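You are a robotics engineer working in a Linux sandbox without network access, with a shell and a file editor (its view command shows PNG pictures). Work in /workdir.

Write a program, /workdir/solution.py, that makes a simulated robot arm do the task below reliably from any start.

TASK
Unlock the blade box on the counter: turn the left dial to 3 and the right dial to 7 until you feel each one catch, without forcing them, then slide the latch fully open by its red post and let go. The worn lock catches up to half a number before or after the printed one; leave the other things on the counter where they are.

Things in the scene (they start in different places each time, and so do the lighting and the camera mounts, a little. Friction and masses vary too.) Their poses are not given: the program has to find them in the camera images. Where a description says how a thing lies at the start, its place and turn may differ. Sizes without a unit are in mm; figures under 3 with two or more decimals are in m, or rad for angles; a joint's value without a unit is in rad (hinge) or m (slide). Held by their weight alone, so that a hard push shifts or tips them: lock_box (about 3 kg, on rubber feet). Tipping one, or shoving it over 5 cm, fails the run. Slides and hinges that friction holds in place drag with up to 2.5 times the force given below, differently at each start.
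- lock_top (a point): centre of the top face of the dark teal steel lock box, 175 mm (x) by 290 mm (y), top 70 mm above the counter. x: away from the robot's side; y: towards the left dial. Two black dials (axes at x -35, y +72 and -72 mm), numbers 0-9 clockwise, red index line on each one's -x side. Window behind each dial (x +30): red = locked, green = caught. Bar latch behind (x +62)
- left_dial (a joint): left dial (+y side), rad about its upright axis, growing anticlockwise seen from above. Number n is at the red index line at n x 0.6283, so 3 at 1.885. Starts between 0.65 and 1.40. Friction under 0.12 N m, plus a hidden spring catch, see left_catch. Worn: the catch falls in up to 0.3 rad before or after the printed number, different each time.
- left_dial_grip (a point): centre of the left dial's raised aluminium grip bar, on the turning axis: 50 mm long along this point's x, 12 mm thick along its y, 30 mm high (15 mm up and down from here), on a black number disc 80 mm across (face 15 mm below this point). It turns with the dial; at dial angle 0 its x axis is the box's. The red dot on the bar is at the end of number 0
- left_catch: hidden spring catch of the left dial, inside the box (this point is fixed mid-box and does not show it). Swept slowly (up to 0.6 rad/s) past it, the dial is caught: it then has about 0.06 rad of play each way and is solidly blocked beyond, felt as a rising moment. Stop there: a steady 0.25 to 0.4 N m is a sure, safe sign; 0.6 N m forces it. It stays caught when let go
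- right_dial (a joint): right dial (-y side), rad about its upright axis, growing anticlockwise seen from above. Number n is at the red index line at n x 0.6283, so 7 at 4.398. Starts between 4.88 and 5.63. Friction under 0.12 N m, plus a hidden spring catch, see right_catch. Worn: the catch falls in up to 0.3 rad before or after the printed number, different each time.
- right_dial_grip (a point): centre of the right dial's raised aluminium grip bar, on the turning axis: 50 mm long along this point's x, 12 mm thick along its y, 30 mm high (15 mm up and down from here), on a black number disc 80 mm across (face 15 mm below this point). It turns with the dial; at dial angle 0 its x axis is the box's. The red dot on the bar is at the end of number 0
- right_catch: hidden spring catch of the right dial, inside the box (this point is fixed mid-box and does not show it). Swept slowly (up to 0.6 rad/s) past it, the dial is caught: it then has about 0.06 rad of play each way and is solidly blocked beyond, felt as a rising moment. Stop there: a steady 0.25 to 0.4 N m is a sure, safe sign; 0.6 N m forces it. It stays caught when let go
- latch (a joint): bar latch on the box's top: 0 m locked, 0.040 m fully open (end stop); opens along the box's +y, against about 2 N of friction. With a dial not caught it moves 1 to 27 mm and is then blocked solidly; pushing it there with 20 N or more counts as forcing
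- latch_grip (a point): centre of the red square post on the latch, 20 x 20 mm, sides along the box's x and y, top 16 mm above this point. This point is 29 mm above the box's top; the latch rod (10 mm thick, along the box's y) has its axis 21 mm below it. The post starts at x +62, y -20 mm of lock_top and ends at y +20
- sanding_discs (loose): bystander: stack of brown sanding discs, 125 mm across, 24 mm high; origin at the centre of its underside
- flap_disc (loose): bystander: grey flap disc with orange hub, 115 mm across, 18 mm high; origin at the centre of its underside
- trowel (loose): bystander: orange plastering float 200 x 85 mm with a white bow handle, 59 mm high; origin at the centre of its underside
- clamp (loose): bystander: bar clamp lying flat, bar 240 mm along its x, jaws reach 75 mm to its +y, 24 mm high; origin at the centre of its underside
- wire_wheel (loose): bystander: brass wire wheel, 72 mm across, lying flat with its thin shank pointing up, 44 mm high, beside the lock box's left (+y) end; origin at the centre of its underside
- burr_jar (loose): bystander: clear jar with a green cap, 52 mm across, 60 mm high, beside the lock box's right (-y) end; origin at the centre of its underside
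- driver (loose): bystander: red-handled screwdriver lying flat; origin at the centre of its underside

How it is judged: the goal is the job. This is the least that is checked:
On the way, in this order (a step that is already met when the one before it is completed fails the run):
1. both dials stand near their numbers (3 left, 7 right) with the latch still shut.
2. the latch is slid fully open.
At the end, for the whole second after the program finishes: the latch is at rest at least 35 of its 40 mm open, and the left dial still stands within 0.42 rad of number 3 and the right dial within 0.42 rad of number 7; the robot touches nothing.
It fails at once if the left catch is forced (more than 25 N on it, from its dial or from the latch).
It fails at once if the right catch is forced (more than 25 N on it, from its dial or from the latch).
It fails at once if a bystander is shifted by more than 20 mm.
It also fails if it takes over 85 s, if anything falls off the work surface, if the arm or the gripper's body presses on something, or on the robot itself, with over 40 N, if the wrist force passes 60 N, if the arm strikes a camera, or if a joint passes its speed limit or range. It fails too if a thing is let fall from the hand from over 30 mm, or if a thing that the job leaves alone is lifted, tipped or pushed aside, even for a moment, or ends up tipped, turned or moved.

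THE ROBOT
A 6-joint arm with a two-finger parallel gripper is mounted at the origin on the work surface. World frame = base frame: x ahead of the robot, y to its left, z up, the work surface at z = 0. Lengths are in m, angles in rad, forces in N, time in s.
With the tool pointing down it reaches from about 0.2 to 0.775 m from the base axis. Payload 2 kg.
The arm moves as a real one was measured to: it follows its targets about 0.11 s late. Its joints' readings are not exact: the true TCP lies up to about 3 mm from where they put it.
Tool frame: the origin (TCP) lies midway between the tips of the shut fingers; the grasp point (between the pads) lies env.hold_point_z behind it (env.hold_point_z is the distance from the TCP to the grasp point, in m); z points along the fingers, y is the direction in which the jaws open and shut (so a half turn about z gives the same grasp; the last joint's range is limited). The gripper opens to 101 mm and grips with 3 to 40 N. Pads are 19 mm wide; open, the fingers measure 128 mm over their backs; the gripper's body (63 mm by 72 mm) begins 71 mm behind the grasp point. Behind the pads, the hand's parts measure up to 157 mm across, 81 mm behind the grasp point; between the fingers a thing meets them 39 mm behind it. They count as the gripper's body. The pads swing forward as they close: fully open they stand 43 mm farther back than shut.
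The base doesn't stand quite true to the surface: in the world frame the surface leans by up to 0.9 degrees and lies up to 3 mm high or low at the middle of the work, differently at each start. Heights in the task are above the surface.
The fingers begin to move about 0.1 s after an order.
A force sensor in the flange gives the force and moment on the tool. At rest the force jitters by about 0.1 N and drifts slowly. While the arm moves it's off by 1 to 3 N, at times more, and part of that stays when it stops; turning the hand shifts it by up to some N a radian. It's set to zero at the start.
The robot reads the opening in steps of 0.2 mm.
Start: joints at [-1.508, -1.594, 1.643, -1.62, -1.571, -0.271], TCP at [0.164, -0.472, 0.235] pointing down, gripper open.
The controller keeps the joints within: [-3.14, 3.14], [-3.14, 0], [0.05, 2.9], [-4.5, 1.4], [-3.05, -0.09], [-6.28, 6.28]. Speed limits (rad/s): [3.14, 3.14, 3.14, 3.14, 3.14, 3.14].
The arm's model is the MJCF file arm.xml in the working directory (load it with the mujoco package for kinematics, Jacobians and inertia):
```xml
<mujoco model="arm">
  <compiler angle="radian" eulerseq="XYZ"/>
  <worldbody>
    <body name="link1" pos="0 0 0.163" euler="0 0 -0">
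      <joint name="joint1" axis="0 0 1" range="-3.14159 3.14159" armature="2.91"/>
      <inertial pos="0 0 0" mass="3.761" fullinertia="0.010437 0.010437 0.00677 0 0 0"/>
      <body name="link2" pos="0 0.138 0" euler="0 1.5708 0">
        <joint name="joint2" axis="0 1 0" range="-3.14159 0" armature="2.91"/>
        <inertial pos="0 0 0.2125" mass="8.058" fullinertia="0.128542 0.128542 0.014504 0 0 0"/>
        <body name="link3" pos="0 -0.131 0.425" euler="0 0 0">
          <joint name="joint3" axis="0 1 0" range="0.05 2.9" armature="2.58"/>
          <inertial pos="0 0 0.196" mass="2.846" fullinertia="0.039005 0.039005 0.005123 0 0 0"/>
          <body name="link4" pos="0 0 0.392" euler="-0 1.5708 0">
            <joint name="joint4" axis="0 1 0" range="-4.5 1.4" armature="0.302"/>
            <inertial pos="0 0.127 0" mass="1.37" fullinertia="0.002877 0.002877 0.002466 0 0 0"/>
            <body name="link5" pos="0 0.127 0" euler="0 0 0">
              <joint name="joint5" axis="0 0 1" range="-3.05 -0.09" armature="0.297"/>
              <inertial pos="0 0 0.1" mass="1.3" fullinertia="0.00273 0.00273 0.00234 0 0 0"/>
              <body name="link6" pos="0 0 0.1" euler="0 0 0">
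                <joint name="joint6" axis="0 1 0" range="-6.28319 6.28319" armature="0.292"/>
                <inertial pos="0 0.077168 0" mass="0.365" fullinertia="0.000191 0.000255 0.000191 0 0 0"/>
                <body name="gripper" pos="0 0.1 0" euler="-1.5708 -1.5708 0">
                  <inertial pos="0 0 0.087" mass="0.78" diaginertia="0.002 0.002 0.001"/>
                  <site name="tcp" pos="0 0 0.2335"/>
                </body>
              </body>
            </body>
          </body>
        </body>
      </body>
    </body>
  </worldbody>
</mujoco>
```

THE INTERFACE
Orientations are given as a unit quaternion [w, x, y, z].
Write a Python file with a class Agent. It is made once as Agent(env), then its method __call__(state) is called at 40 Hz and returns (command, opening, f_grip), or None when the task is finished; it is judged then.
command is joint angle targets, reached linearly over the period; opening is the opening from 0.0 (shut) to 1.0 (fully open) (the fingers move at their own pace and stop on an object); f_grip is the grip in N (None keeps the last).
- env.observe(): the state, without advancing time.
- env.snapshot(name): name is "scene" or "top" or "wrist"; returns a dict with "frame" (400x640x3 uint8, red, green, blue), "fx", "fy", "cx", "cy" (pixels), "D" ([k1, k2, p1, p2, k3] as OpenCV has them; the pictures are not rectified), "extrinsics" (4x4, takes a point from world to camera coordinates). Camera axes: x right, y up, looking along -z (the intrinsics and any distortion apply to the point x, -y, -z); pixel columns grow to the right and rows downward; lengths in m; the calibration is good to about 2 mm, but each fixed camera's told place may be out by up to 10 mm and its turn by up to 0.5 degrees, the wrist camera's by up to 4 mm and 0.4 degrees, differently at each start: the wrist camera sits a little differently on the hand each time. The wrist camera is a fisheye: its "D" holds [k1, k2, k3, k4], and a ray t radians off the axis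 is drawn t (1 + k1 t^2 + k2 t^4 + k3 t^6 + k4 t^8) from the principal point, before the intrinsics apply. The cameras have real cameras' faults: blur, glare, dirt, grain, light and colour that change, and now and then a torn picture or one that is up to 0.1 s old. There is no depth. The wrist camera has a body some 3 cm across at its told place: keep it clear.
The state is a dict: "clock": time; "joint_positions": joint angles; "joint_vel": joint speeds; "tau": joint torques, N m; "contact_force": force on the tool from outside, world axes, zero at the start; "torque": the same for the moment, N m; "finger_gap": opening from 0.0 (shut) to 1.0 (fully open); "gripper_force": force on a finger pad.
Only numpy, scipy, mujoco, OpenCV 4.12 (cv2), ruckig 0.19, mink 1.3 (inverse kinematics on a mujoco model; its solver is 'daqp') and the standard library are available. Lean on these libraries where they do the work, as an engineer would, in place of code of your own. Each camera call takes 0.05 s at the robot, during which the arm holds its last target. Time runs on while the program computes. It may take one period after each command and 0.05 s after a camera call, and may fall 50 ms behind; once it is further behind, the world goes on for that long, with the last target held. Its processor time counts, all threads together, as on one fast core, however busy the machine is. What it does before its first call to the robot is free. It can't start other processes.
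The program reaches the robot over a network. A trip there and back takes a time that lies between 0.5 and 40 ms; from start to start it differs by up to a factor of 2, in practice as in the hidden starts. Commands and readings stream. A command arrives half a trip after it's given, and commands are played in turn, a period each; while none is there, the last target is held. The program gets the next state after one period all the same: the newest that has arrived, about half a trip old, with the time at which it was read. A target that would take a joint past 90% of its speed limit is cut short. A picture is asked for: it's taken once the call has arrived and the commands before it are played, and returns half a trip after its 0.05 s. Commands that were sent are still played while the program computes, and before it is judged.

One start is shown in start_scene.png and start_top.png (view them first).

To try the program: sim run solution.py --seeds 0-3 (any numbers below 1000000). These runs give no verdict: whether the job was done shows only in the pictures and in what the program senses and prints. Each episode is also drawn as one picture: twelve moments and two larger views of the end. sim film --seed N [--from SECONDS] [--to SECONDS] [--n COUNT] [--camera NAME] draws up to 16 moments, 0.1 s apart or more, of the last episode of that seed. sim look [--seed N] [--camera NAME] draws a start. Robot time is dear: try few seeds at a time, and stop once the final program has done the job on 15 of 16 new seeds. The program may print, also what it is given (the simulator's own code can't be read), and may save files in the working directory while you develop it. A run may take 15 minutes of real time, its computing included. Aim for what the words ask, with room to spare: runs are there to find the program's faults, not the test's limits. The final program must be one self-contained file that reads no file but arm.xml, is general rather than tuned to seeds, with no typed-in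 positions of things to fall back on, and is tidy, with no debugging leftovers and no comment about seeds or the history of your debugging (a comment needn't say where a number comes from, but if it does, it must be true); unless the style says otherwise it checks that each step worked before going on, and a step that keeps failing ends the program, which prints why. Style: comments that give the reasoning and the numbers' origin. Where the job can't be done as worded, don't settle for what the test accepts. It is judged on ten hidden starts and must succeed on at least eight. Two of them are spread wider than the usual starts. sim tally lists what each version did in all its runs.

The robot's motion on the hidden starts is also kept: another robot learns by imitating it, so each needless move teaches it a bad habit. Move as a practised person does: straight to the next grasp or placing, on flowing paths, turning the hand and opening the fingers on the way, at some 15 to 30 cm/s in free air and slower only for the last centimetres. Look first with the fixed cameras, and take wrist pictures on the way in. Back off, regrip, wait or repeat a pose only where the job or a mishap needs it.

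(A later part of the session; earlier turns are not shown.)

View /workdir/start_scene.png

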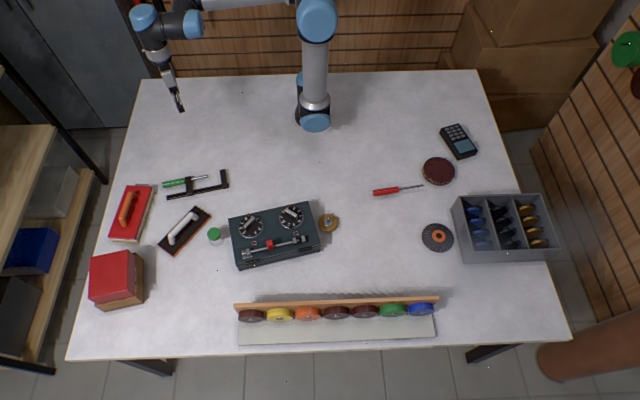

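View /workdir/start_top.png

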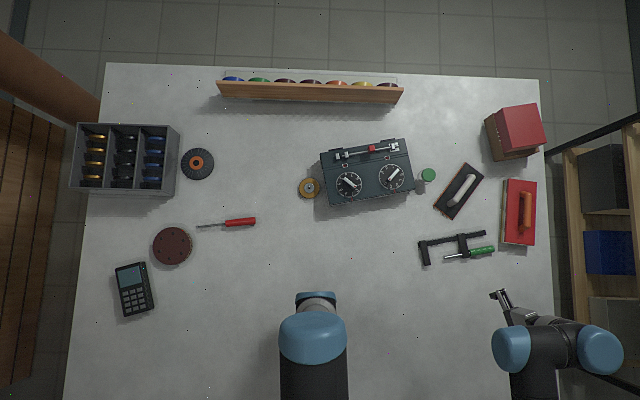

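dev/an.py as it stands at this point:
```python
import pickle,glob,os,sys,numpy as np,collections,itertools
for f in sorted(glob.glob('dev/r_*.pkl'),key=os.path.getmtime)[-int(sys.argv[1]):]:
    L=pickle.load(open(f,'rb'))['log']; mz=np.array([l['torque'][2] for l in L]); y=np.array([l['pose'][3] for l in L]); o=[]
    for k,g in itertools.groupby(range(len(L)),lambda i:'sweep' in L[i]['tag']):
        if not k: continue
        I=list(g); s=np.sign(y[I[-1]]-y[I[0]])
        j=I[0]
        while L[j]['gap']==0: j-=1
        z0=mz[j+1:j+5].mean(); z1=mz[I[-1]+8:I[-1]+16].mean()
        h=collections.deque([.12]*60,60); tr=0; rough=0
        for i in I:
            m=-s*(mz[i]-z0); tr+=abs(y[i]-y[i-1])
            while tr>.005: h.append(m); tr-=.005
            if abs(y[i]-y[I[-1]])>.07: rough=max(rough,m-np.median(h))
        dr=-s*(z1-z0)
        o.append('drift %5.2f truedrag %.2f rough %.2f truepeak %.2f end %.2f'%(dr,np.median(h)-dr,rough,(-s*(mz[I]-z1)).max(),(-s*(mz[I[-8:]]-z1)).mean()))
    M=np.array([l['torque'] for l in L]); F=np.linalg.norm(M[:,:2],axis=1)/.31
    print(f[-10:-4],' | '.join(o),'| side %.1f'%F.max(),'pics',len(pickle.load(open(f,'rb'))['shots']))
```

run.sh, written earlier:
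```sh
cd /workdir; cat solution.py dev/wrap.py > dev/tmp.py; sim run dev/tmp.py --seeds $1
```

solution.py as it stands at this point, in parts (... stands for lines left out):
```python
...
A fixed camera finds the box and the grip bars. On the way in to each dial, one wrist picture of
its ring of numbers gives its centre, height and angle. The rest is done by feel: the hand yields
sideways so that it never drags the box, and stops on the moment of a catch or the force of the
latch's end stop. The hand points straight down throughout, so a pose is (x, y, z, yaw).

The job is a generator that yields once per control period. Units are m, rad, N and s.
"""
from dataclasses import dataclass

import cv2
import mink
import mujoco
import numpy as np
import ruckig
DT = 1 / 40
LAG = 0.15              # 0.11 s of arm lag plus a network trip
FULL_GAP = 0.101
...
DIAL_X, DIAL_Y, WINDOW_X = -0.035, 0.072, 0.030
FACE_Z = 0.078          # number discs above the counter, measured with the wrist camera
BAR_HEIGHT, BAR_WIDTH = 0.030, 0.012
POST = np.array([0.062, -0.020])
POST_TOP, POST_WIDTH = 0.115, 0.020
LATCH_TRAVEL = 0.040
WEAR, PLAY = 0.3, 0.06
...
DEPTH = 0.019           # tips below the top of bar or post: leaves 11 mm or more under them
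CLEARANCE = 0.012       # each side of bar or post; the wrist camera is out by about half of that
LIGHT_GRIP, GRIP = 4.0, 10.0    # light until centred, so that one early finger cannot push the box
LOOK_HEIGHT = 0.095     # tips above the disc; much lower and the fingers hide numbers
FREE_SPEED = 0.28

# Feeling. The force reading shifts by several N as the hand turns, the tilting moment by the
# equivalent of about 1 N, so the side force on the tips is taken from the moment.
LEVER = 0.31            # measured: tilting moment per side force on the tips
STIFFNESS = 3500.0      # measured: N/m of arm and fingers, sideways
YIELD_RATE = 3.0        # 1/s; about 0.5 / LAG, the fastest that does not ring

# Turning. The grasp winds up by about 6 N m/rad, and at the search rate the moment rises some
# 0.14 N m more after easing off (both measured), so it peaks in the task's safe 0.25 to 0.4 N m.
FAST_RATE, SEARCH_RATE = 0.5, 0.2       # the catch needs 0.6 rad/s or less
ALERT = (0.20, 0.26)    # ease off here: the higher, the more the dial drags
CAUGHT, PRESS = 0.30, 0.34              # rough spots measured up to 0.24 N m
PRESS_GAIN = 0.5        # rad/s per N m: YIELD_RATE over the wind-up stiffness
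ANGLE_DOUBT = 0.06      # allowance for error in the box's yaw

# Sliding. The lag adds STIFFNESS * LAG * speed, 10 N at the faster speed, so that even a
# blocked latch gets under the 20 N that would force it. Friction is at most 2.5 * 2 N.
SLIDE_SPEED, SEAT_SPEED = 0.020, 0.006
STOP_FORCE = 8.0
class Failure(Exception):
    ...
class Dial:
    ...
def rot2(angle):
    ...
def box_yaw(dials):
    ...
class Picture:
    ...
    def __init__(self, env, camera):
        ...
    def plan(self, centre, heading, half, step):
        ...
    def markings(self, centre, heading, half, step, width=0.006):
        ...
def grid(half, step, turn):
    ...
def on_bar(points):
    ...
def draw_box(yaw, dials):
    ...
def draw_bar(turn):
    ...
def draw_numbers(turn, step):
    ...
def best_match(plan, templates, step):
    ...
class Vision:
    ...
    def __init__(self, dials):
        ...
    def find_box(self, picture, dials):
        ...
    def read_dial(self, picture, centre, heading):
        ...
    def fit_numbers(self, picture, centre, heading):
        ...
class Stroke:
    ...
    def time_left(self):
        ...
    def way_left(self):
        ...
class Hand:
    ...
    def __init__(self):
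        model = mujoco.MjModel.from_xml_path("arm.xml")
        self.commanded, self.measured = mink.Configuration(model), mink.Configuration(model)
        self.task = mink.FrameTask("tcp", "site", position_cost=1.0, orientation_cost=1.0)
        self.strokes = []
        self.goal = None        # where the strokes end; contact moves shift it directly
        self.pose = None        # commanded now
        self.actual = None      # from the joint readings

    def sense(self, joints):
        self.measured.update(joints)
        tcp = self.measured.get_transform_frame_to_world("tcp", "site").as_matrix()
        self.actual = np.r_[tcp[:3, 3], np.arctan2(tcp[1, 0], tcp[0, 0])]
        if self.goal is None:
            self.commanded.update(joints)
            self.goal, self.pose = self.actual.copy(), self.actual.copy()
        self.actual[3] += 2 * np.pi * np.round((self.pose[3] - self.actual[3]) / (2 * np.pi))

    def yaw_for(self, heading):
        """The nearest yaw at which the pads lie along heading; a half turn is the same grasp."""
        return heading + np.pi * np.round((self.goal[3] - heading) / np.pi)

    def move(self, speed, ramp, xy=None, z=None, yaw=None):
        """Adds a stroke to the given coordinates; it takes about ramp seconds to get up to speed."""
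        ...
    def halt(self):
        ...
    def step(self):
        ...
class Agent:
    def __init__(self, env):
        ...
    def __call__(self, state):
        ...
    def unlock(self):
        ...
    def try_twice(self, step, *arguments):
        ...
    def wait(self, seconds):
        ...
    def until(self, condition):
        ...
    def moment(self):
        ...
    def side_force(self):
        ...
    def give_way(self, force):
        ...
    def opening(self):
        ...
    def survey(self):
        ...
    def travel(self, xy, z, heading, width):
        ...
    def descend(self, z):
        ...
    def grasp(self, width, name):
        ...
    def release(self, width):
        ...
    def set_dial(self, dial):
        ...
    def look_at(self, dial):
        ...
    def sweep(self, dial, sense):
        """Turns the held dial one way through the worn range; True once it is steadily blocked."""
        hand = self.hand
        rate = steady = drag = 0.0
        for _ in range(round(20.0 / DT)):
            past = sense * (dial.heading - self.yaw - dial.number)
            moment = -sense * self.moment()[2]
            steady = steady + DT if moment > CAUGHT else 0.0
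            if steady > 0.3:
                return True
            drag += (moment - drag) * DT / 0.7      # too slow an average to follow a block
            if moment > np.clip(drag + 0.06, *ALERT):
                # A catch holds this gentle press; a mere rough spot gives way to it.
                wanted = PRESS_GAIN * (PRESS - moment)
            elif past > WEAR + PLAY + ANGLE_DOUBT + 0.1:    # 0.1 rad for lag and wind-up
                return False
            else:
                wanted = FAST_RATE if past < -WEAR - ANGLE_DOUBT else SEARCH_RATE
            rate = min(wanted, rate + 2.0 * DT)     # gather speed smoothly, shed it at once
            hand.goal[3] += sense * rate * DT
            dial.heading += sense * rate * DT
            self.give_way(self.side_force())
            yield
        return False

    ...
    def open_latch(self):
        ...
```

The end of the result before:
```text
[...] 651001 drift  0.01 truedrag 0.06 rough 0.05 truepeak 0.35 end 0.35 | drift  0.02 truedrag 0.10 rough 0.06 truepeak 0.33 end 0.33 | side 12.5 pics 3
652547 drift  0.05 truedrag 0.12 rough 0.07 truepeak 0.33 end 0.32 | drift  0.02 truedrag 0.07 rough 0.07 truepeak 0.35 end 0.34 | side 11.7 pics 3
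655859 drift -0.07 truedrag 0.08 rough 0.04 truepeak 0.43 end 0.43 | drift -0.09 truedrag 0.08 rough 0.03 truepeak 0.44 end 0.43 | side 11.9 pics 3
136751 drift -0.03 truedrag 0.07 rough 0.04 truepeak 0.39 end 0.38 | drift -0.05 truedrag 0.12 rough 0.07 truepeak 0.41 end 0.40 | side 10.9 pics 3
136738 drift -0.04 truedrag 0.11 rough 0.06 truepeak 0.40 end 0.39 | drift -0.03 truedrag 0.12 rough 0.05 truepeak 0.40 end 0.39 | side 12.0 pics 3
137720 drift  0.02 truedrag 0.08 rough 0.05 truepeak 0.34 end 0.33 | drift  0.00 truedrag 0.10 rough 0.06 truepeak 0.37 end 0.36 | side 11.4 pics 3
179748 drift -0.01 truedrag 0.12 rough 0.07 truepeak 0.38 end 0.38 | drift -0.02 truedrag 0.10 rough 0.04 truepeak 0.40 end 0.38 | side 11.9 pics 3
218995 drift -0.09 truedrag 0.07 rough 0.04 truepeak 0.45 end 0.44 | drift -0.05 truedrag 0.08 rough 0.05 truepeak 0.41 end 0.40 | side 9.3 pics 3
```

```bash
cd /workdir; python - <<'E'
s=open('solution.py').read()
def rep(a,b):
    global s
    assert s.count(a)==1,a
    s=s.replace(a,b)
def between(a,b,new):
    global s
    i=s.index(a); j=s.index(b,i); s=s[:i]+new+s[j:]
between("# Turning.","PRESS_GAIN",'''# Turning. The moment reading drifts by up to 0.1 N m over a sweep, so the levels are rises over
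# the dial's recent drag. Measured: drag 0.06 to 0.12 N m, rough spots 0.07 more, wind-up of the
# grasp 6 N m/rad, and 0.14 N m of further rise after easing off at the search rate. Drag plus
# PRESS thus lies in the middle of the task's safe 0.25 to 0.4 N m.
FAST_RATE, SEARCH_RATE = 0.5, 0.2       # the catch needs 0.6 rad/s or less
DRAG = 0.12             # the task's figure, used until the drag has been felt
ALERT, CAUGHT, PRESS = 0.09, 0.19, 0.23
''')
rep("from dataclasses","from collections import deque\nfrom dataclasses")
between("        rate = steady = drag","            if steady > 0.3",'''        rate = steady = turned = 0.0
        # One reading per 0.005 rad over the last 0.3 rad: a block is too short to move the median.
        recent = deque([DRAG] * 60, maxlen=60)
        for _ in range(round(20.0 / DT)):
            past = sense * (dial.heading - self.yaw - dial.number)
            moment = -sense * self.moment()[2]
            readings, turned = divmod(turned + rate * DT, 0.005)
            recent.extend([moment] * int(readings))
            rise = moment - np.median(recent)
            steady = steady + DT if rise > CAUGHT else 0.0
''')
between("            drag += (moment","                # A catch holds","            if rise > ALERT:\n")
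rep("(PRESS - moment)","(PRESS - rise)")
open('solution.py','w').write(s)
E
sh dev/run.sh 1-2 | grep -v drawn; sh dev/run.sh 44| grep -v drawn; python dev/an.py 3; sed -n '/^class Agent/,$p' solution.py; awk 'length>100' solution.py
```

```text
seed 1: ran (24.37 s, 0.07 s of it while the program computed)
  peaks (forces smoothed over 0.04 s; joint_speed as a share of its limit): {'wrist_N': 10.16, 'joint_speed': 0.31}
  printed:
    The right dial caught at 4.24 rad.
    The left dial caught at 2.19 rad.
    The latch met its end stop after 39 mm.
    /workdir/dev/r_216324479.pkl
seed 2: ran (23.08 s, 0.07 s of it while the program computed)
  peaks (forces smoothed over 0.04 s; joint_speed as a share of its limit): {'wrist_N': 11.7, 'joint_speed': 0.22}
  printed:
    The right dial caught at 4.04 rad.
    The left dial caught at 1.82 rad.
    The latch met its end stop after 39 mm.
    /workdir/dev/r_216319860.pkl
2 run
seed 44: ran (22.77 s, 0.12 s of it while the program computed)
  peaks (forces smoothed over 0.04 s; joint_speed as a share of its limit): {'wrist_N': 11.04, 'joint_speed': 0.28}
  printed:
    The right dial caught at 4.18 rad.
    The left dial caught at 1.79 rad.
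    The latch met its end stop after 39 mm.
    /workdir/dev/r_216362155.pkl
1 run
319860 drift  0.04 truedrag 0.12 rough 0.07 truepeak 0.37 end 0.36 | drift  0.03 truedrag 0.07 rough 0.08 truepeak 0.33 end 0.33 | side 10.7 pics 3
324479 drift -0.07 truedrag 0.08 rough 0.03 truepeak 0.32 end 0.32 | drift -0.08 truedrag 0.07 rough 0.03 truepeak 0.32 end 0.31 | side 10.5 pics 3
362155 drift -0.09 truedrag 0.07 rough 0.04 truepeak 0.33 end 0.32 | drift -0.05 truedrag 0.08 rough 0.04 truepeak 0.33 end 0.32 | side 9.2 pics 3
class Agent:
    def __init__(self, env):
        # The right dial is nearer to the hand's starting place, so it comes first.
        self.dials = [Dial("right", -1, start=5.255, number=4.398),
                      Dial("left", +1, start=1.025, number=1.885)]
        self.env, self.vision, self.hand = env, Vision(self.dials), Hand()
        self.yaw = 0.0                  # of the box
        self.gap, self.grip = FULL_GAP, LIGHT_GRIP
        self.state = None
        self.zero = np.zeros(3)         # moment reading with nothing touched
        self.aim = 0.0                  # the wrist camera's error across the jaws, as felt
        self.job = self.unlock()

    def __call__(self, state):
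        self.state = state
        self.hand.sense(state["joint_positions"])
        try:
            next(self.job)
        except StopIteration:
            return None
        return self.hand.step(), self.gap / FULL_GAP, self.grip

    def unlock(self):
        try:
            self.survey()
            for dial in self.dials:
                yield from self.try_twice(self.set_dial, dial)
            yield from self.open_latch()
        except Failure as failure:
            print("Stopped:", failure)
        if self.gap == 0:
            yield from self.release(POST_WIDTH)
        self.hand.move(0.15, 0.25, z=max(self.hand.goal[2], POST_TOP + 0.040))
        yield from self.until(lambda: not self.hand.strokes)
        yield from self.wait(LAG)

    def try_twice(self, step, *arguments):
        try:
            yield from step(*arguments)
        except Failure as failure:
            print("Trying again:", failure)
            yield from step(*arguments)

    def wait(self, seconds):
        for _ in range(round(seconds / DT)):
            yield

    def until(self, condition):
        while not condition():
            yield

    # Feeling

    def moment(self):
        return self.state["torque"] - self.zero

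    def side_force(self):
        mx, my, _ = self.moment()
        return np.array([-my, mx]) / LEVER

    def give_way(self, force):
        """Moves the hand for one period so as to shed a side force."""
        self.hand.goal[:2] += np.clip(YIELD_RATE * force / STIFFNESS, -0.015, 0.015) * DT

    def opening(self):
        return self.state["finger_gap"] * FULL_GAP

    # Reaching and grasping

    def survey(self):
        for camera in ("top", "top", "scene", "top", "scene"):     # a picture may be torn
            self.yaw = self.vision.find_box(Picture(self.env, camera), self.dials)
            if self.yaw is not None:
                return
        raise Failure("the fixed cameras do not show the box")

    def travel(self, xy, z, heading, width):
        """Sets off to a pose over the box, in an arc if the tips are still among its parts."""
        hand = self.hand
        self.gap = width + 2 * CLEARANCE
        if hand.pose[2] < POST_TOP + 0.010:
            # The sideways stroke starts so softly that the tips are out before it has used up
            # their clearance.
            half_out = min(hand.pose[2] + DEPTH / 2, z - 0.005)
            hand.move(0.20, 0.2, z=z)
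            yield from self.until(lambda: hand.pose[2] > half_out)
        return hand.move(FREE_SPEED, 0.35, xy=xy, z=z, yaw=hand.yaw_for(heading))

    def descend(self, z):
        """Lowers the open fingers, stopping if they land on something."""
        hand, unloaded = self.hand, self.state["contact_force"][2]
        hand.move(0.08, 0.25, z=z)
        while hand.strokes or hand.actual[2] > z + 0.001:
            if self.state["contact_force"][2] - unloaded > 10:      # motion alone reads up to 3 N
                hand.halt()
                raise Failure("the fingers landed on something")
            yield

    def grasp(self, width, name):
        """Shuts the fingers lightly, lets them centre the hand, then grips."""
        self.gap, self.grip = 0.0, LIGHT_GRIP
        readings = []
        for _ in range(4):      # the fingers take 0.1 s to start, so nothing is touched yet
            yield
            readings.append(self.state["torque"])
        self.zero = np.mean(readings, axis=0)
        for _ in range(round(2.5 / DT)):
            force = self.side_force()
            self.give_way(force)
            if (abs(self.opening() - width) < 0.003 and self.state["gripper_force"] > LIGHT_GRIP / 2
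                    and np.linalg.norm(force) < 2.5):
                self.grip = GRIP
                yield from self.wait(0.1)
                return
            yield
        yield from self.release(width)
        raise Failure(f"the fingers did not close on the {name}")

    def release(self, width):
        self.gap = width + 2 * CLEARANCE
        for _ in range(round(1.0 / DT)):
            if self.opening() > width + 0.004:
                return
            yield

    # The dials

    def set_dial(self, dial):
        hand = self.hand
        stroke = yield from self.travel(
            dial.centre[:2], dial.centre[2] + LOOK_HEIGHT, dial.heading, BAR_WIDTH)
        # The picture is taken while sinking slowly straight down, so that one that is 0.1 s old
        # is out by a few mm in height and not at all sideways.
        yield from self.until(lambda: stroke.time_left() < 0.2)
        hand.move(0.035, 0.2, z=hand.goal[2] - 0.025)
        yield from self.wait(0.2 + LAG)
        yield from self.look_at(dial)
        yaw = hand.yaw_for(dial.heading)
        across = rot2(yaw)[:, 1]
        hand.move(0.12, 0.2, xy=dial.centre[:2] + self.aim * across, yaw=yaw)
        # The tips take over 0.45 s to come down to the bar; the correction is over by then.
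        yield from self.until(lambda: all(s.time_left() < 0.45 for s in hand.strokes))
        yield from self.descend(dial.centre[2] + BAR_HEIGHT - DEPTH)
        yield from self.grasp(BAR_WIDTH, f"{dial.name} dial")
        self.aim = across @ (hand.goal[:2] - dial.centre[:2])

        sense = np.sign(dial.number - dial.start)
        caught = (yield from self.sweep(dial, sense)) or (yield from self.sweep(dial, -sense))
        dial.centre[:2] = hand.goal[:2]     # the yielding hand knows it better than the camera
        yield from self.release(BAR_WIDTH)
        if not caught:
            raise Failure(f"the {dial.name} dial did not catch")
        print(f"The {dial.name} dial caught at {dial.heading - self.yaw:.2f} rad.")

    def look_at(self, dial):
        for _ in range(4):
            fit = yield from self.vision.read_dial(
                Picture(self.env, "wrist"), dial.centre, dial.heading)
            if fit:
                # The fixed camera's error is much the same for both dials.
                shift = fit[0] - dial.centre
                for other in self.dials[self.dials.index(dial):]:
                    other.centre = other.centre + shift
                dial.heading = fit[1]
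                return
        raise Failure(f"the wrist camera cannot read the {dial.name} dial")

    def sweep(self, dial, sense):
        """Turns the held dial one way through the worn range; True once it is steadily blocked."""
        hand = self.hand
        rate = steady = turned = 0.0
        # One reading per 0.005 rad over the last 0.3 rad: a block is too short to move the median.
        recent = deque([DRAG] * 60, maxlen=60)
        for _ in range(round(20.0 / DT)):
            past = sense * (dial.heading - self.yaw - dial.number)
            moment = -sense * self.moment()[2]
            readings, turned = divmod(turned + rate * DT, 0.005)
            recent.extend([moment] * int(readings))
            rise = moment - np.median(recent)
            steady = steady + DT if rise > CAUGHT else 0.0
            if steady > 0.3:
                return True
            if rise > ALERT:
                # A catch holds this gentle press; a mere rough spot gives way to it.
                wanted = PRESS_GAIN * (PRESS - rise)
            elif past > WEAR + PLAY + ANGLE_DOUBT + 0.1:    # 0.1 rad for lag and wind-up
                return False
            else:
                wanted = FAST_RATE if past < -WEAR - ANGLE_DOUBT else SEARCH_RATE
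            rate = min(wanted, rate + 2.0 * DT)     # gather speed smoothly, shed it at once
            hand.goal[3] += sense * rate * DT
            dial.heading += sense * rate * DT
            self.give_way(self.side_force())
            yield
        return False

    # The latch

    def open_latch(self):
        hand = self.hand
        # The two dials, seen close up and felt, place the post to a few mm without another look.
        yaw, middle = box_yaw(self.dials), np.mean([dial.centre for dial in self.dials], axis=0)
        post = middle[:2] + rot2(yaw) @ (POST - [DIAL_X, 0])
        top = middle[2] - FACE_Z + POST_TOP
        across, along = rot2(yaw).T
        # The jaws close across the rod, so neither finger comes down over it.
        stroke = yield from self.travel(post, top + 0.022, yaw + np.pi / 2, POST_WIDTH)
        yield from self.until(lambda: stroke.time_left() < 0.25)
        yield from self.descend(top - DEPTH)
        yield from self.grasp(POST_WIDTH, "latch post")

        start, speed = hand.goal[:2].copy(), 0.0
        while -along @ self.side_force() < STOP_FORCE:
            sent = along @ (hand.goal[:2] - start)
            if sent > LATCH_TRAVEL + 0.015:
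                raise Failure("the latch's end stop was not felt")
            speed = min(SLIDE_SPEED if sent < LATCH_TRAVEL else SEAT_SPEED, speed + 0.1 * DT)
            hand.goal[:2] += along * speed * DT
            self.give_way(across * (across @ self.side_force()))
            yield
        yield from self.wait(LAG)
        slid = along @ (hand.goal[:2] - start + self.side_force() / STIFFNESS)
        if slid < LATCH_TRAVEL - 0.004:     # a locked latch stops by 27 mm
            raise Failure(f"the latch is blocked after {slid * 1000:.0f} mm")
        print(f"The latch met its end stop after {slid * 1000:.0f} mm.")
        """A plan of bright things under width across, relative to their ground: no shade or glare."""
        """Adds a stroke to the given coordinates; it takes about ramp seconds to get up to speed."""
```

```bash
cd /workdir; python - <<'E'
s=open('solution.py').read()
def rep(a,b):
    global s
    assert s.count(a)==1,a
    s=s.replace(a,b)
rep('''        hand.move(0.08, 0.25, z=z)
        while hand.strokes or hand.actual[2] > z + 0.001:
''','''        stroke = hand.move(0.08, 0.25, z=z)
        for _ in range(round((stroke.time_left() + LAG) / DT)):
''')
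rep("A plan of bright things under width across, relative to their ground: no shade or glare.","A plan of bright things under width across, relative to the ground around them.")
rep("Adds a stroke to the given coordinates; it takes about ramp seconds to get up to speed.","Adds a stroke to the given coordinates, getting up to speed in about ramp seconds.")
i=s.index("    def sense(self, joints):"); j=s.index("    def yaw_for")
s=s[:i]+'''    def start_at(self, joints):
        self.arm.update(joints)
        tcp = self.arm.get_transform_frame_to_world("tcp", "site").as_matrix()
        self.goal = np.r_[tcp[:3, 3], np.arctan2(tcp[1, 0], tcp[0, 0])]
        self.pose = self.goal.copy()

'''+s[j:]
rep('''        model = mujoco.MjModel.from_xml_path("arm.xml")
        self.commanded, self.measured = mink.Configuration(model), mink.Configuration(model)
''','''        self.arm = mink.Configuration(mujoco.MjModel.from_xml_path("arm.xml"))
''')
rep("        self.actual = None      # from the joint readings\n","")
s=s.replace("self.commanded","self.arm")
rep('''        self.hand.sense(state["joint_positions"])
''','')
rep('''    def unlock(self):
''','''    def unlock(self):
        self.hand.start_at(self.state["joint_positions"])
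''')
open('solution.py','w').write(s)
E
sim run solution.py --seeds 1000-1003
```

```text
seed 1000: ran (20.21 s, 0.11 s of it while the program computed)
  peaks (forces smoothed over 0.04 s; joint_speed as a share of its limit): {'wrist_N': 11.4, 'joint_speed': 0.34}
  printed:
    The right dial caught at 4.45 rad.
    The left dial caught at 1.88 rad.
    The latch met its end stop after 39 mm.
seed 1001: ran (24.1 s, 0.11 s of it while the program computed)
  peaks (forces smoothed over 0.04 s; joint_speed as a share of its limit): {'wrist_N': 10.97, 'joint_speed': 0.32}
  printed:
    The right dial caught at 4.07 rad.
    The left dial caught at 2.08 rad.
    The latch met its end stop after 39 mm.
seed 1002: ran (22.58 s)
  peaks (forces smoothed over 0.04 s; joint_speed as a share of its limit): {'wrist_N': 11.85, 'joint_speed': 0.21}
  printed:
    The right dial caught at 4.06 rad.
    The left dial caught at 1.81 rad.
    The latch met its end stop after 39 mm.
seed 1003: ran (21.09 s, 0.08 s of it while the program computed)
  peaks (forces smoothed over 0.04 s; joint_speed as a share of its limit): {'wrist_N': 10.39, 'joint_speed': 0.21}
  printed:
    The right dial caught at 4.36 rad.
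    The left dial caught at 1.92 rad.
    The latch met its end stop after 39 mm.
seed 1000 drawn, picture: /workdir/pics/film_22_1000.png
seed 1001 drawn, picture: /workdir/pics/film_22_1001.png
seed 1002 drawn, picture: /workdir/pics/film_22_1002.png
seed 1003 drawn, picture: /workdir/pics/film_22_1003.png
4 run
```

```bash
cd /workdir; for r in 1004-1007 1008-1011 1012-1015; do sim run solution.py --seeds $r | grep -v -e drawn -e printed; done
python - <<'E'
import cv2,glob,numpy as np
W=[];T=[]
for s in range(1000,1016):
    im=cv2.imread(glob.glob(f'pics/film_*_{s}.png')[0]); W.append(cv2.resize(im[740:990,230:480],None,fx=1.6,fy=1.6))
    T.append(np.hstack([im[40:225,0:300],im[490:675,900:1200]]))
cv2.imwrite('dev/m.png',np.vstack([np.hstack(W[i:i+4]) for i in range(0,16,4)]))
cv2.imwrite('dev/z.png',np.vstack([np.hstack(T[i:i+3]) for i in range(0,15,3)]+[np.hstack([T[15],T[15]*0,T[15]*0])]))
E
```

View /workdir/dev/m.png

View /workdir/dev/z.png

```text
seed 1004: ran (21.11 s, 0.1 s of it while the program computed)
  peaks (forces smoothed over 0.04 s; joint_speed as a share of its limit): {'wrist_N': 11.34, 'joint_speed': 0.22}
    The right dial caught at 4.34 rad.
    The left dial caught at 1.80 rad.
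    The latch met its end stop after 39 mm.
seed 1005: ran (21.92 s, 0.12 s of it while the program computed)
  peaks (forces smoothed over 0.04 s; joint_speed as a share of its limit): {'wrist_N': 12.35, 'joint_speed': 0.22}
    The right dial caught at 4.29 rad.
    The left dial caught at 1.80 rad.
    The latch met its end stop after 39 mm.
seed 1006: ran (21.76 s, 0.1 s of it while the program computed)
  peaks (forces smoothed over 0.04 s; joint_speed as a share of its limit): {'wrist_N': 11.58, 'joint_speed': 0.23}
    The right dial caught at 4.20 rad.
    The left dial caught at 1.93 rad.
    The latch met its end stop after 39 mm.
seed 1007: ran (23.7 s, 0.13 s of it while the program computed)
  peaks (forces smoothed over 0.04 s; joint_speed as a share of its limit): {'wrist_N': 11.23, 'joint_speed': 0.23}
    The right dial caught at 4.12 rad.
    The left dial caught at 1.97 rad.
    The latch met its end stop after 39 mm.
4 run
seed 1008: ran (22.6 s, 0.1 s of it while the program computed)
  peaks (forces smoothed over 0.04 s; joint_speed as a share of its limit): {'wrist_N': 10.62, 'joint_speed': 0.27}
    The right dial caught at 4.12 rad.
    The left dial caught at 1.84 rad.
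    The latch met its end stop after 39 mm.
seed 1009: ran (22.57 s, 0.09 s of it while the program computed)
  peaks (forces smoothed over 0.04 s; joint_speed as a share of its limit): {'wrist_N': 10.87, 'joint_speed': 0.25}
    The right dial caught at 4.29 rad.
    The left dial caught at 2.03 rad.
    The latch met its end stop after 39 mm.
seed 1010: ran (23.34 s)
  peaks (forces smoothed over 0.04 s; joint_speed as a share of its limit): {'wrist_N': 10.74, 'joint_speed': 0.36}
    The right dial caught at 4.42 rad.
    The left dial caught at 2.17 rad.
    The latch met its end stop after 39 mm.
seed 1011: ran (21.27 s, 0.09 s of it while the program computed)
  peaks (forces smoothed over 0.04 s; joint_speed as a share of its limit): {'wrist_N': 11.08, 'joint_speed': 0.6}
    The right dial caught at 4.58 rad.
    The left dial caught at 1.96 rad.
    The latch met its end stop after 39 mm.
4 run
seed 1012: ran (24.3 s, 0.13 s of it while the program computed)
  peaks (forces smoothed over 0.04 s; joint_speed as a share of its limit): {'wrist_N': 8.57, 'joint_speed': 0.25}
    The right dial caught at 4.09 rad.
    The left dial caught at 2.06 rad.
    The latch met its end stop after 40 mm.
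seed 1013: ran (21.82 s, 0.15 s of it while the program computed)
  peaks (forces smoothed over 0.04 s; joint_speed as a share of its limit): {'wrist_N': 10.96, 'joint_speed': 0.24}
    The right dial caught at 4.33 rad.
    The left dial caught at 2.01 rad.
    The latch met its end stop after 39 mm.
seed 1014: ran (22.77 s, 0.1 s of it while the program computed)
  peaks (forces smoothed over 0.04 s; joint_speed as a share of its limit): {'wrist_N': 10.28, 'joint_speed': 0.33}
    The right dial caught at 4.38 rad.
    The left dial caught at 2.19 rad.
    The latch met its end stop after 39 mm.
seed 1015: ran (22.19 s, 0.11 s of it while the program computed)
  peaks (forces smoothed over 0.04 s; joint_speed as a share of its limit): {'wrist_N': 12.16, 'joint_speed': 0.52}
    The right dial caught at 4.44 rad.
    The left dial caught at 1.94 rad.
    The latch met its end stop after 39 mm.
4 run
```

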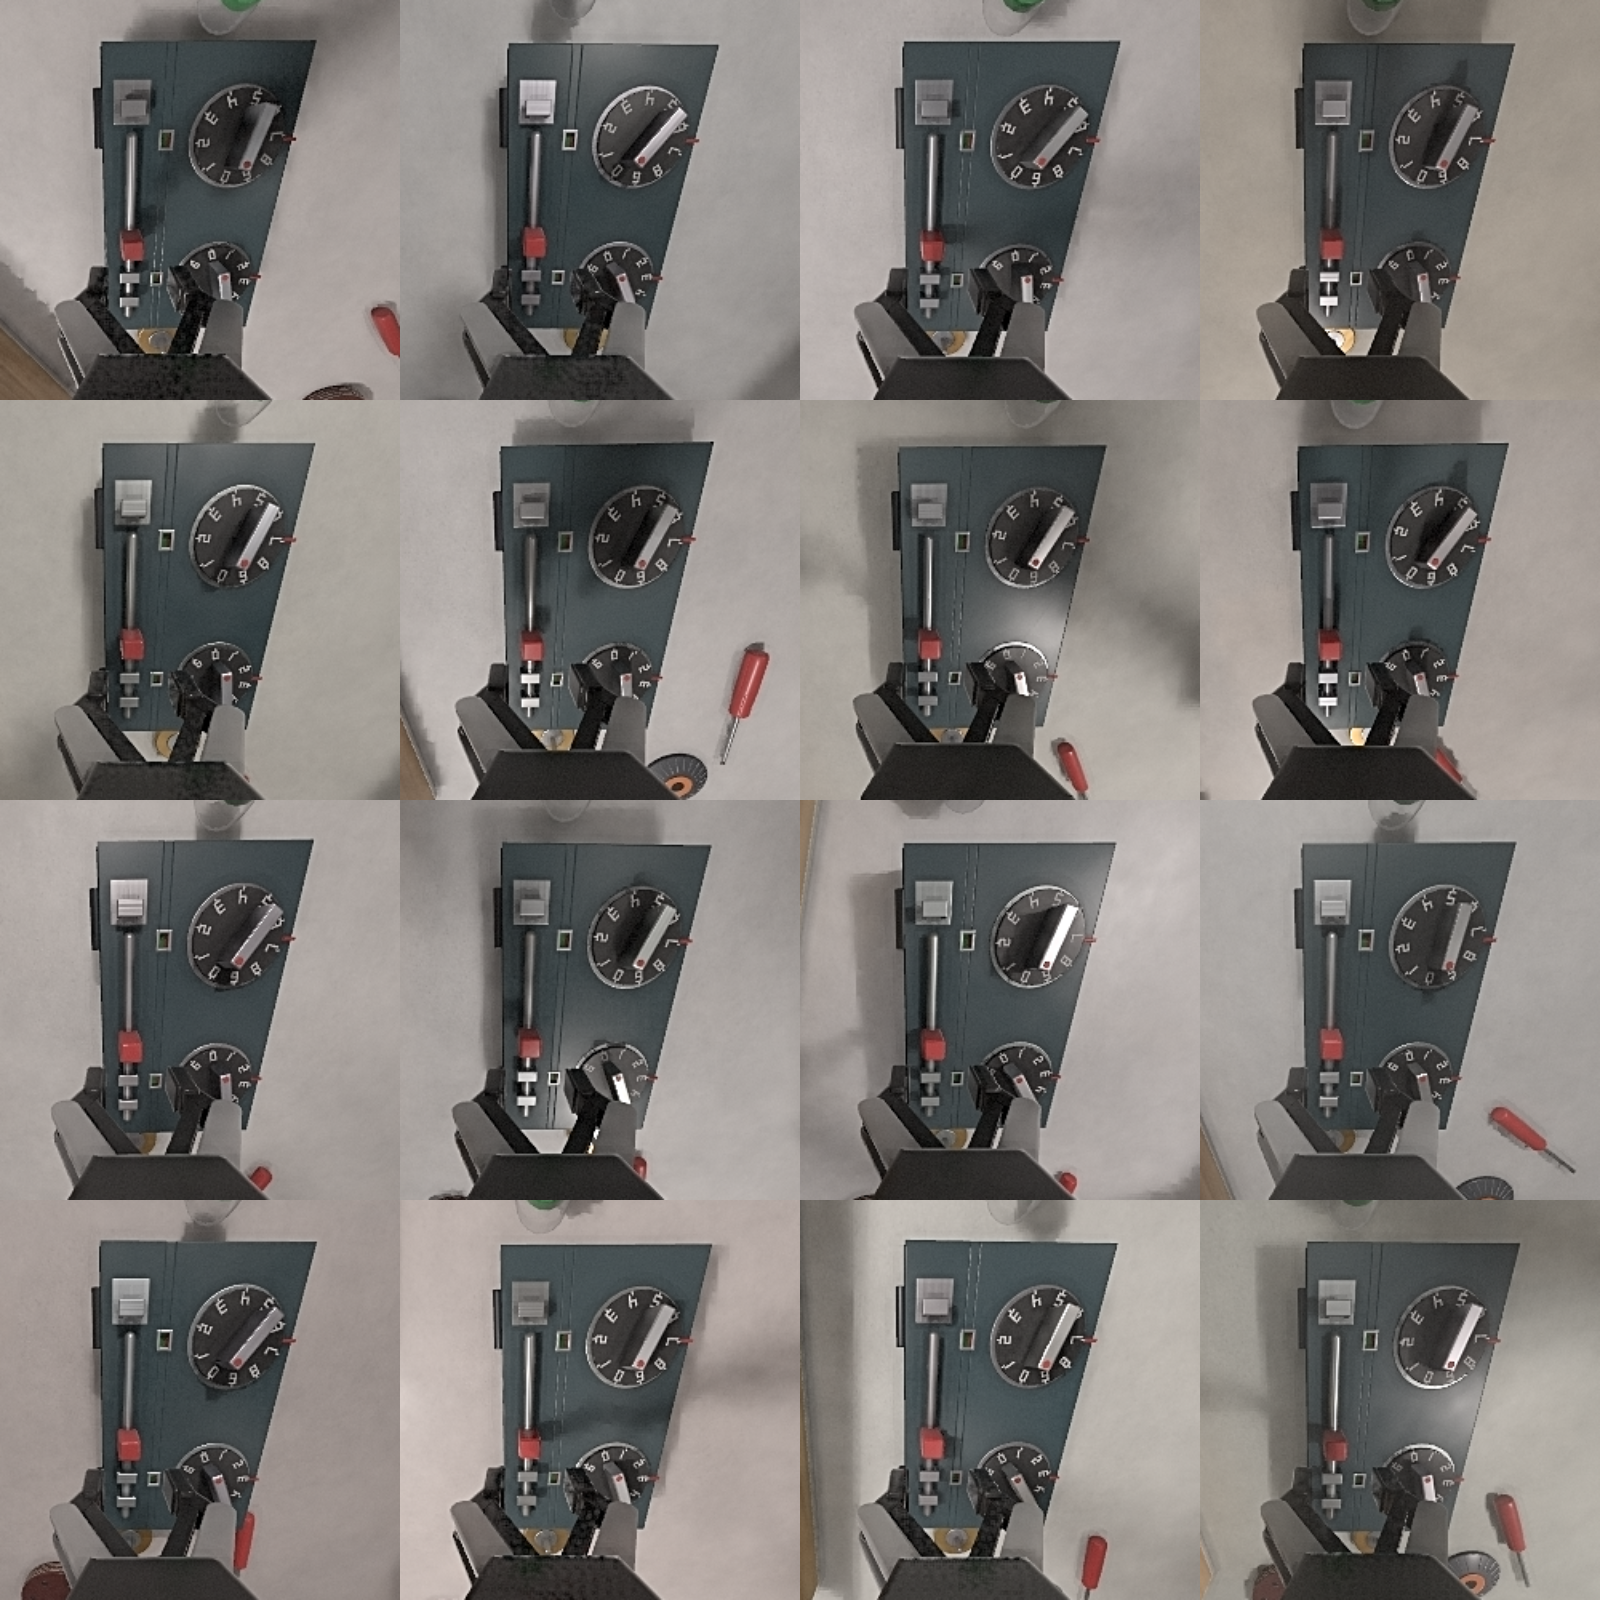

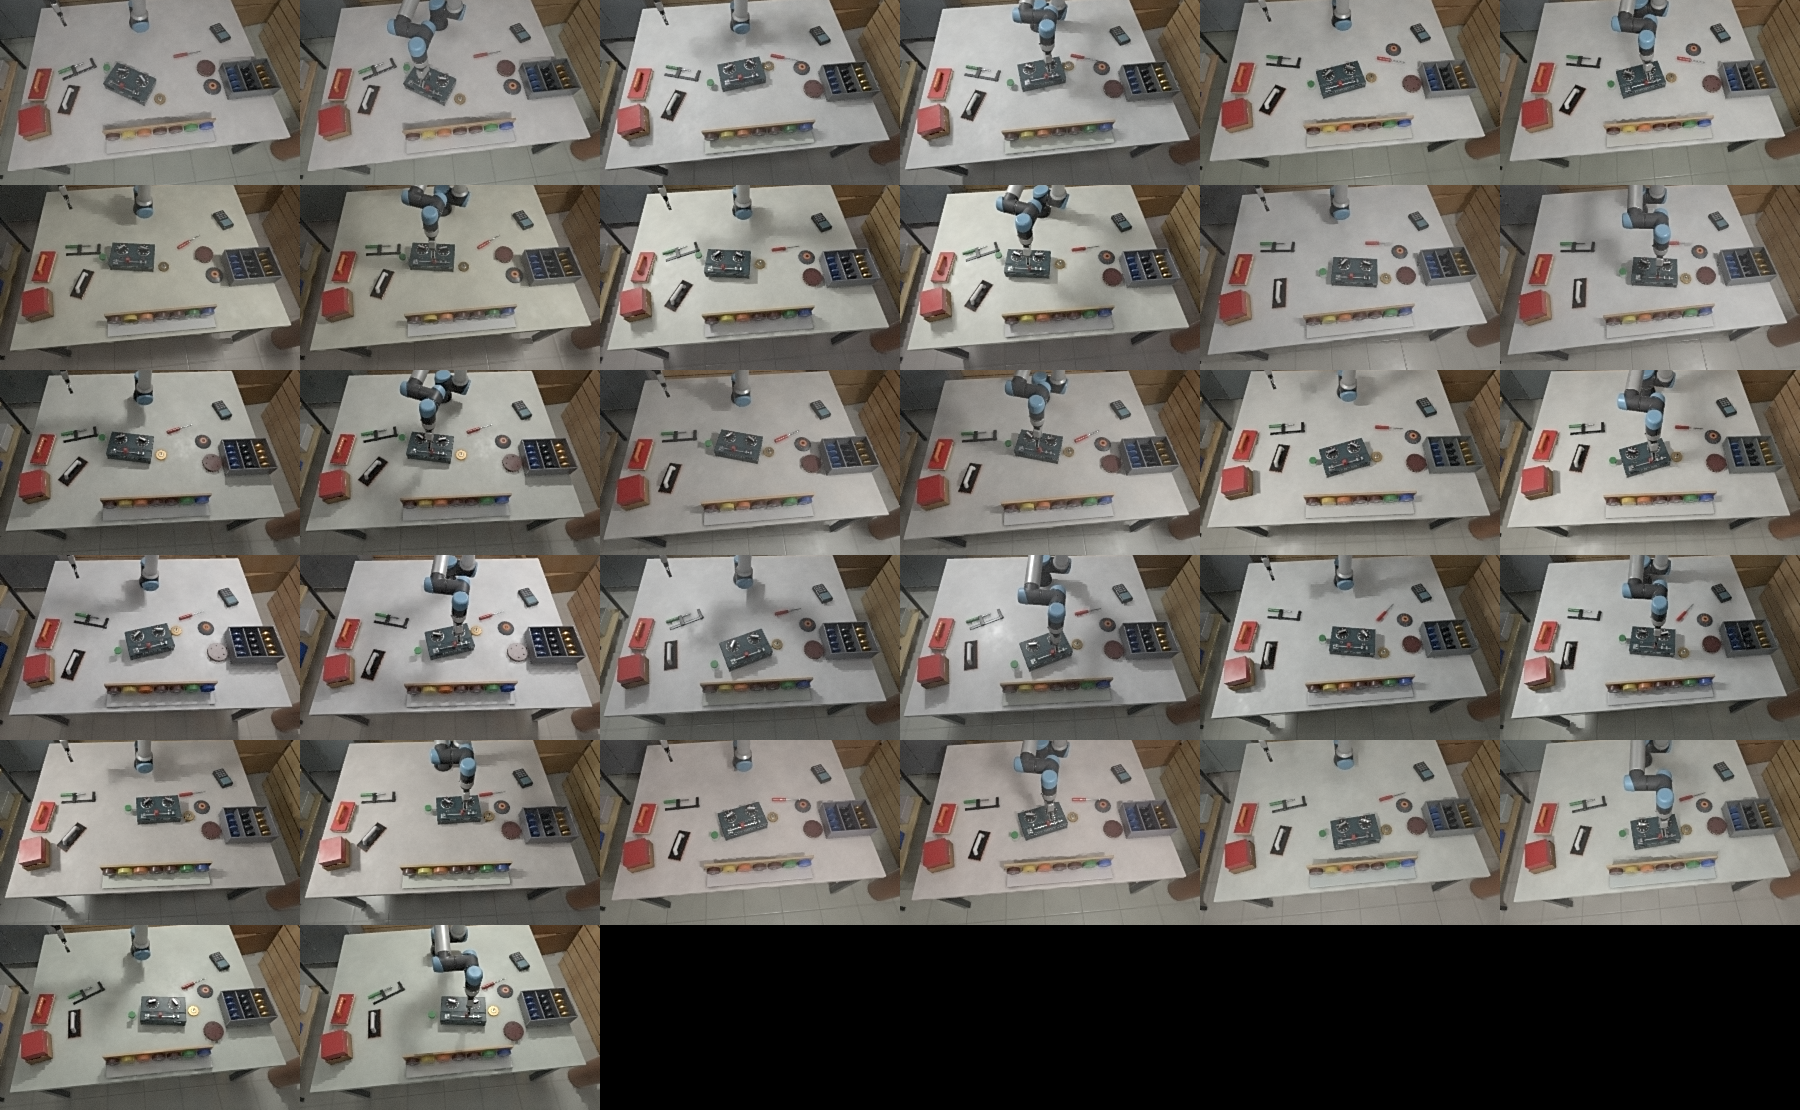

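```bash
cd /workdir; sim tally; sed -n 1,85p solution.py; grep -n -i -e seed -e debug -e "open(" -e pickle solution.py
```

```text
version 1, dev/grab.py: 2 runs, on seeds 0-1; peak wrist force 0 N, highest fall 0 mm, largest shift of a thing to be left alone 0 mm
version 2, dev/tmp.py: 3 runs, on seeds 0-2; peak wrist force 1 N, highest fall 0 mm, largest shift of a thing to be left alone 0 mm
version 3, dev/tmp.py: 1 runs, on seeds 0; peak wrist force 14 N, highest fall 0 mm, largest shift of a thing to be left alone 0 mm
version 4, dev/tmp.py: 4 runs, on seeds 0-3; peak wrist force 14 N, highest fall 0 mm, largest shift of a thing to be left alone 0 mm
version 5, dev/tmp.py: 5 runs, on seeds 9-11,19,44; peak wrist force 15 N, highest fall 0 mm, largest shift of a thing to be left alone 0 mm
version 6, dev/tmp.py: 3 runs, on seeds 1-2,44; peak wrist force 12 N, highest fall 0 mm, largest shift of a thing to be left alone 0 mm
version 7, solution.py as it stands: 16 runs, on seeds 1000-1015; peak wrist force 12 N, highest fall 0 mm, largest shift of a thing to be left alone 0 mm
"""Unlock the blade box: turn each dial until its catch is felt, then slide the latch open.

A fixed camera finds the box and the grip bars. On the way in to each dial, one wrist picture of
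its ring of numbers gives its centre, height and angle. The rest is done by feel: the hand yields
sideways so that it never drags the box, and stops on the moment of a catch or the force of the
latch's end stop. The hand points straight down throughout, so a pose is (x, y, z, yaw).

The job is a generator that yields once per control period. Units are m, rad, N and s.
"""
from collections import deque
from dataclasses import dataclass

import cv2
import mink
import mujoco
import numpy as np
import ruckig

DT = 1 / 40
LAG = 0.15              # 0.11 s of arm lag plus a network trip
FULL_GAP = 0.101

# The box, in its own frame; from the task unless marked as measured.
DIAL_X, DIAL_Y, WINDOW_X = -0.035, 0.072, 0.030
FACE_Z = 0.078          # number discs above the counter, measured with the wrist camera
BAR_HEIGHT, BAR_WIDTH = 0.030, 0.012
POST = np.array([0.062, -0.020])
POST_TOP, POST_WIDTH = 0.115, 0.020
LATCH_TRAVEL = 0.040
WEAR, PLAY = 0.3, 0.06

# Grasping.
DEPTH = 0.019           # tips below the top of bar or post: leaves 11 mm or more under them
CLEARANCE = 0.012       # each side of bar or post; the wrist camera is out by about half of that
LIGHT_GRIP, GRIP = 4.0, 10.0    # light until centred, so that one early finger cannot push the box
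LOOK_HEIGHT = 0.095     # tips above the disc; much lower and the fingers hide numbers
FREE_SPEED = 0.28

# Feeling. The force reading shifts by several N as the hand turns, the tilting moment by the
# equivalent of about 1 N, so the side force on the tips is taken from the moment.
LEVER = 0.31            # measured: tilting moment per side force on the tips
STIFFNESS = 3500.0      # measured: N/m of arm and fingers, sideways
YIELD_RATE = 3.0        # 1/s; about 0.5 / LAG, the fastest that does not ring

# Turning. The moment reading drifts by up to 0.1 N m over a sweep, so the levels are rises over
# the dial's recent drag. Measured: drag 0.06 to 0.12 N m, rough spots 0.07 more, wind-up of the
# grasp 6 N m/rad, and 0.14 N m of further rise after easing off at the search rate. Drag plus
# PRESS thus lies in the middle of the task's safe 0.25 to 0.4 N m.
FAST_RATE, SEARCH_RATE = 0.5, 0.2       # the catch needs 0.6 rad/s or less
DRAG = 0.12             # the task's figure, used until the drag has been felt
ALERT, CAUGHT, PRESS = 0.09, 0.19, 0.23
PRESS_GAIN = 0.5        # rad/s per N m: YIELD_RATE over the wind-up stiffness
ANGLE_DOUBT = 0.06      # allowance for error in the box's yaw

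# Sliding. The lag adds STIFFNESS * LAG * speed, 10 N at the faster speed, so that even a
# blocked latch gets under the 20 N that would force it. Friction is at most 2.5 * 2 N.
SLIDE_SPEED, SEAT_SPEED = 0.020, 0.006
STOP_FORCE = 8.0


class Failure(Exception):
    """A step that did not work; the message says why."""


@dataclass(eq=False)
class Dial:
    name: str
    side: int                   # sign of its y on the box
    start: float                # middle of its range of starting angles
    number: float               # angle of the printed number
    centre: np.ndarray = None   # of the disc's face, in the world
    heading: float = 0.0        # of the grip bar, in the world: box yaw + dial angle


def rot2(angle):
    c, s = np.cos(angle), np.sin(angle)
    return np.array([[c, -s], [s, c]])


def box_yaw(dials):
    """The box's y axis runs from the right dial to the left one."""
    dx, dy, _ = sum(dial.side * dial.centre for dial in dials)
    return np.arctan2(-dx, dy)
```

```bash
cd /workdir; sed -i 's|about 0.5 / LAG, the fastest that does not ring|about 0.5 / LAG, so that yielding stays stable despite the lag|' solution.py; grep -n "^YIELD_RATE" solution.py; sim run solution.py --seeds 1016
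```

```text
43:YIELD_RATE = 3.0        # 1/s; about 0.5 / LAG, so that yielding stays stable despite the lag
seed 1016: ran (24.02 s, 0.07 s of it while the program computed)
  peaks (forces smoothed over 0.04 s; joint_speed as a share of its limit): {'wrist_N': 8.91, 'joint_speed': 0.42}
  printed:
    The right dial caught at 4.35 rad.
    The left dial caught at 2.27 rad.
    The latch met its end stop after 40 mm.
seed 1016 drawn, picture: /workdir/pics/film_35_1016.png
1 run
```

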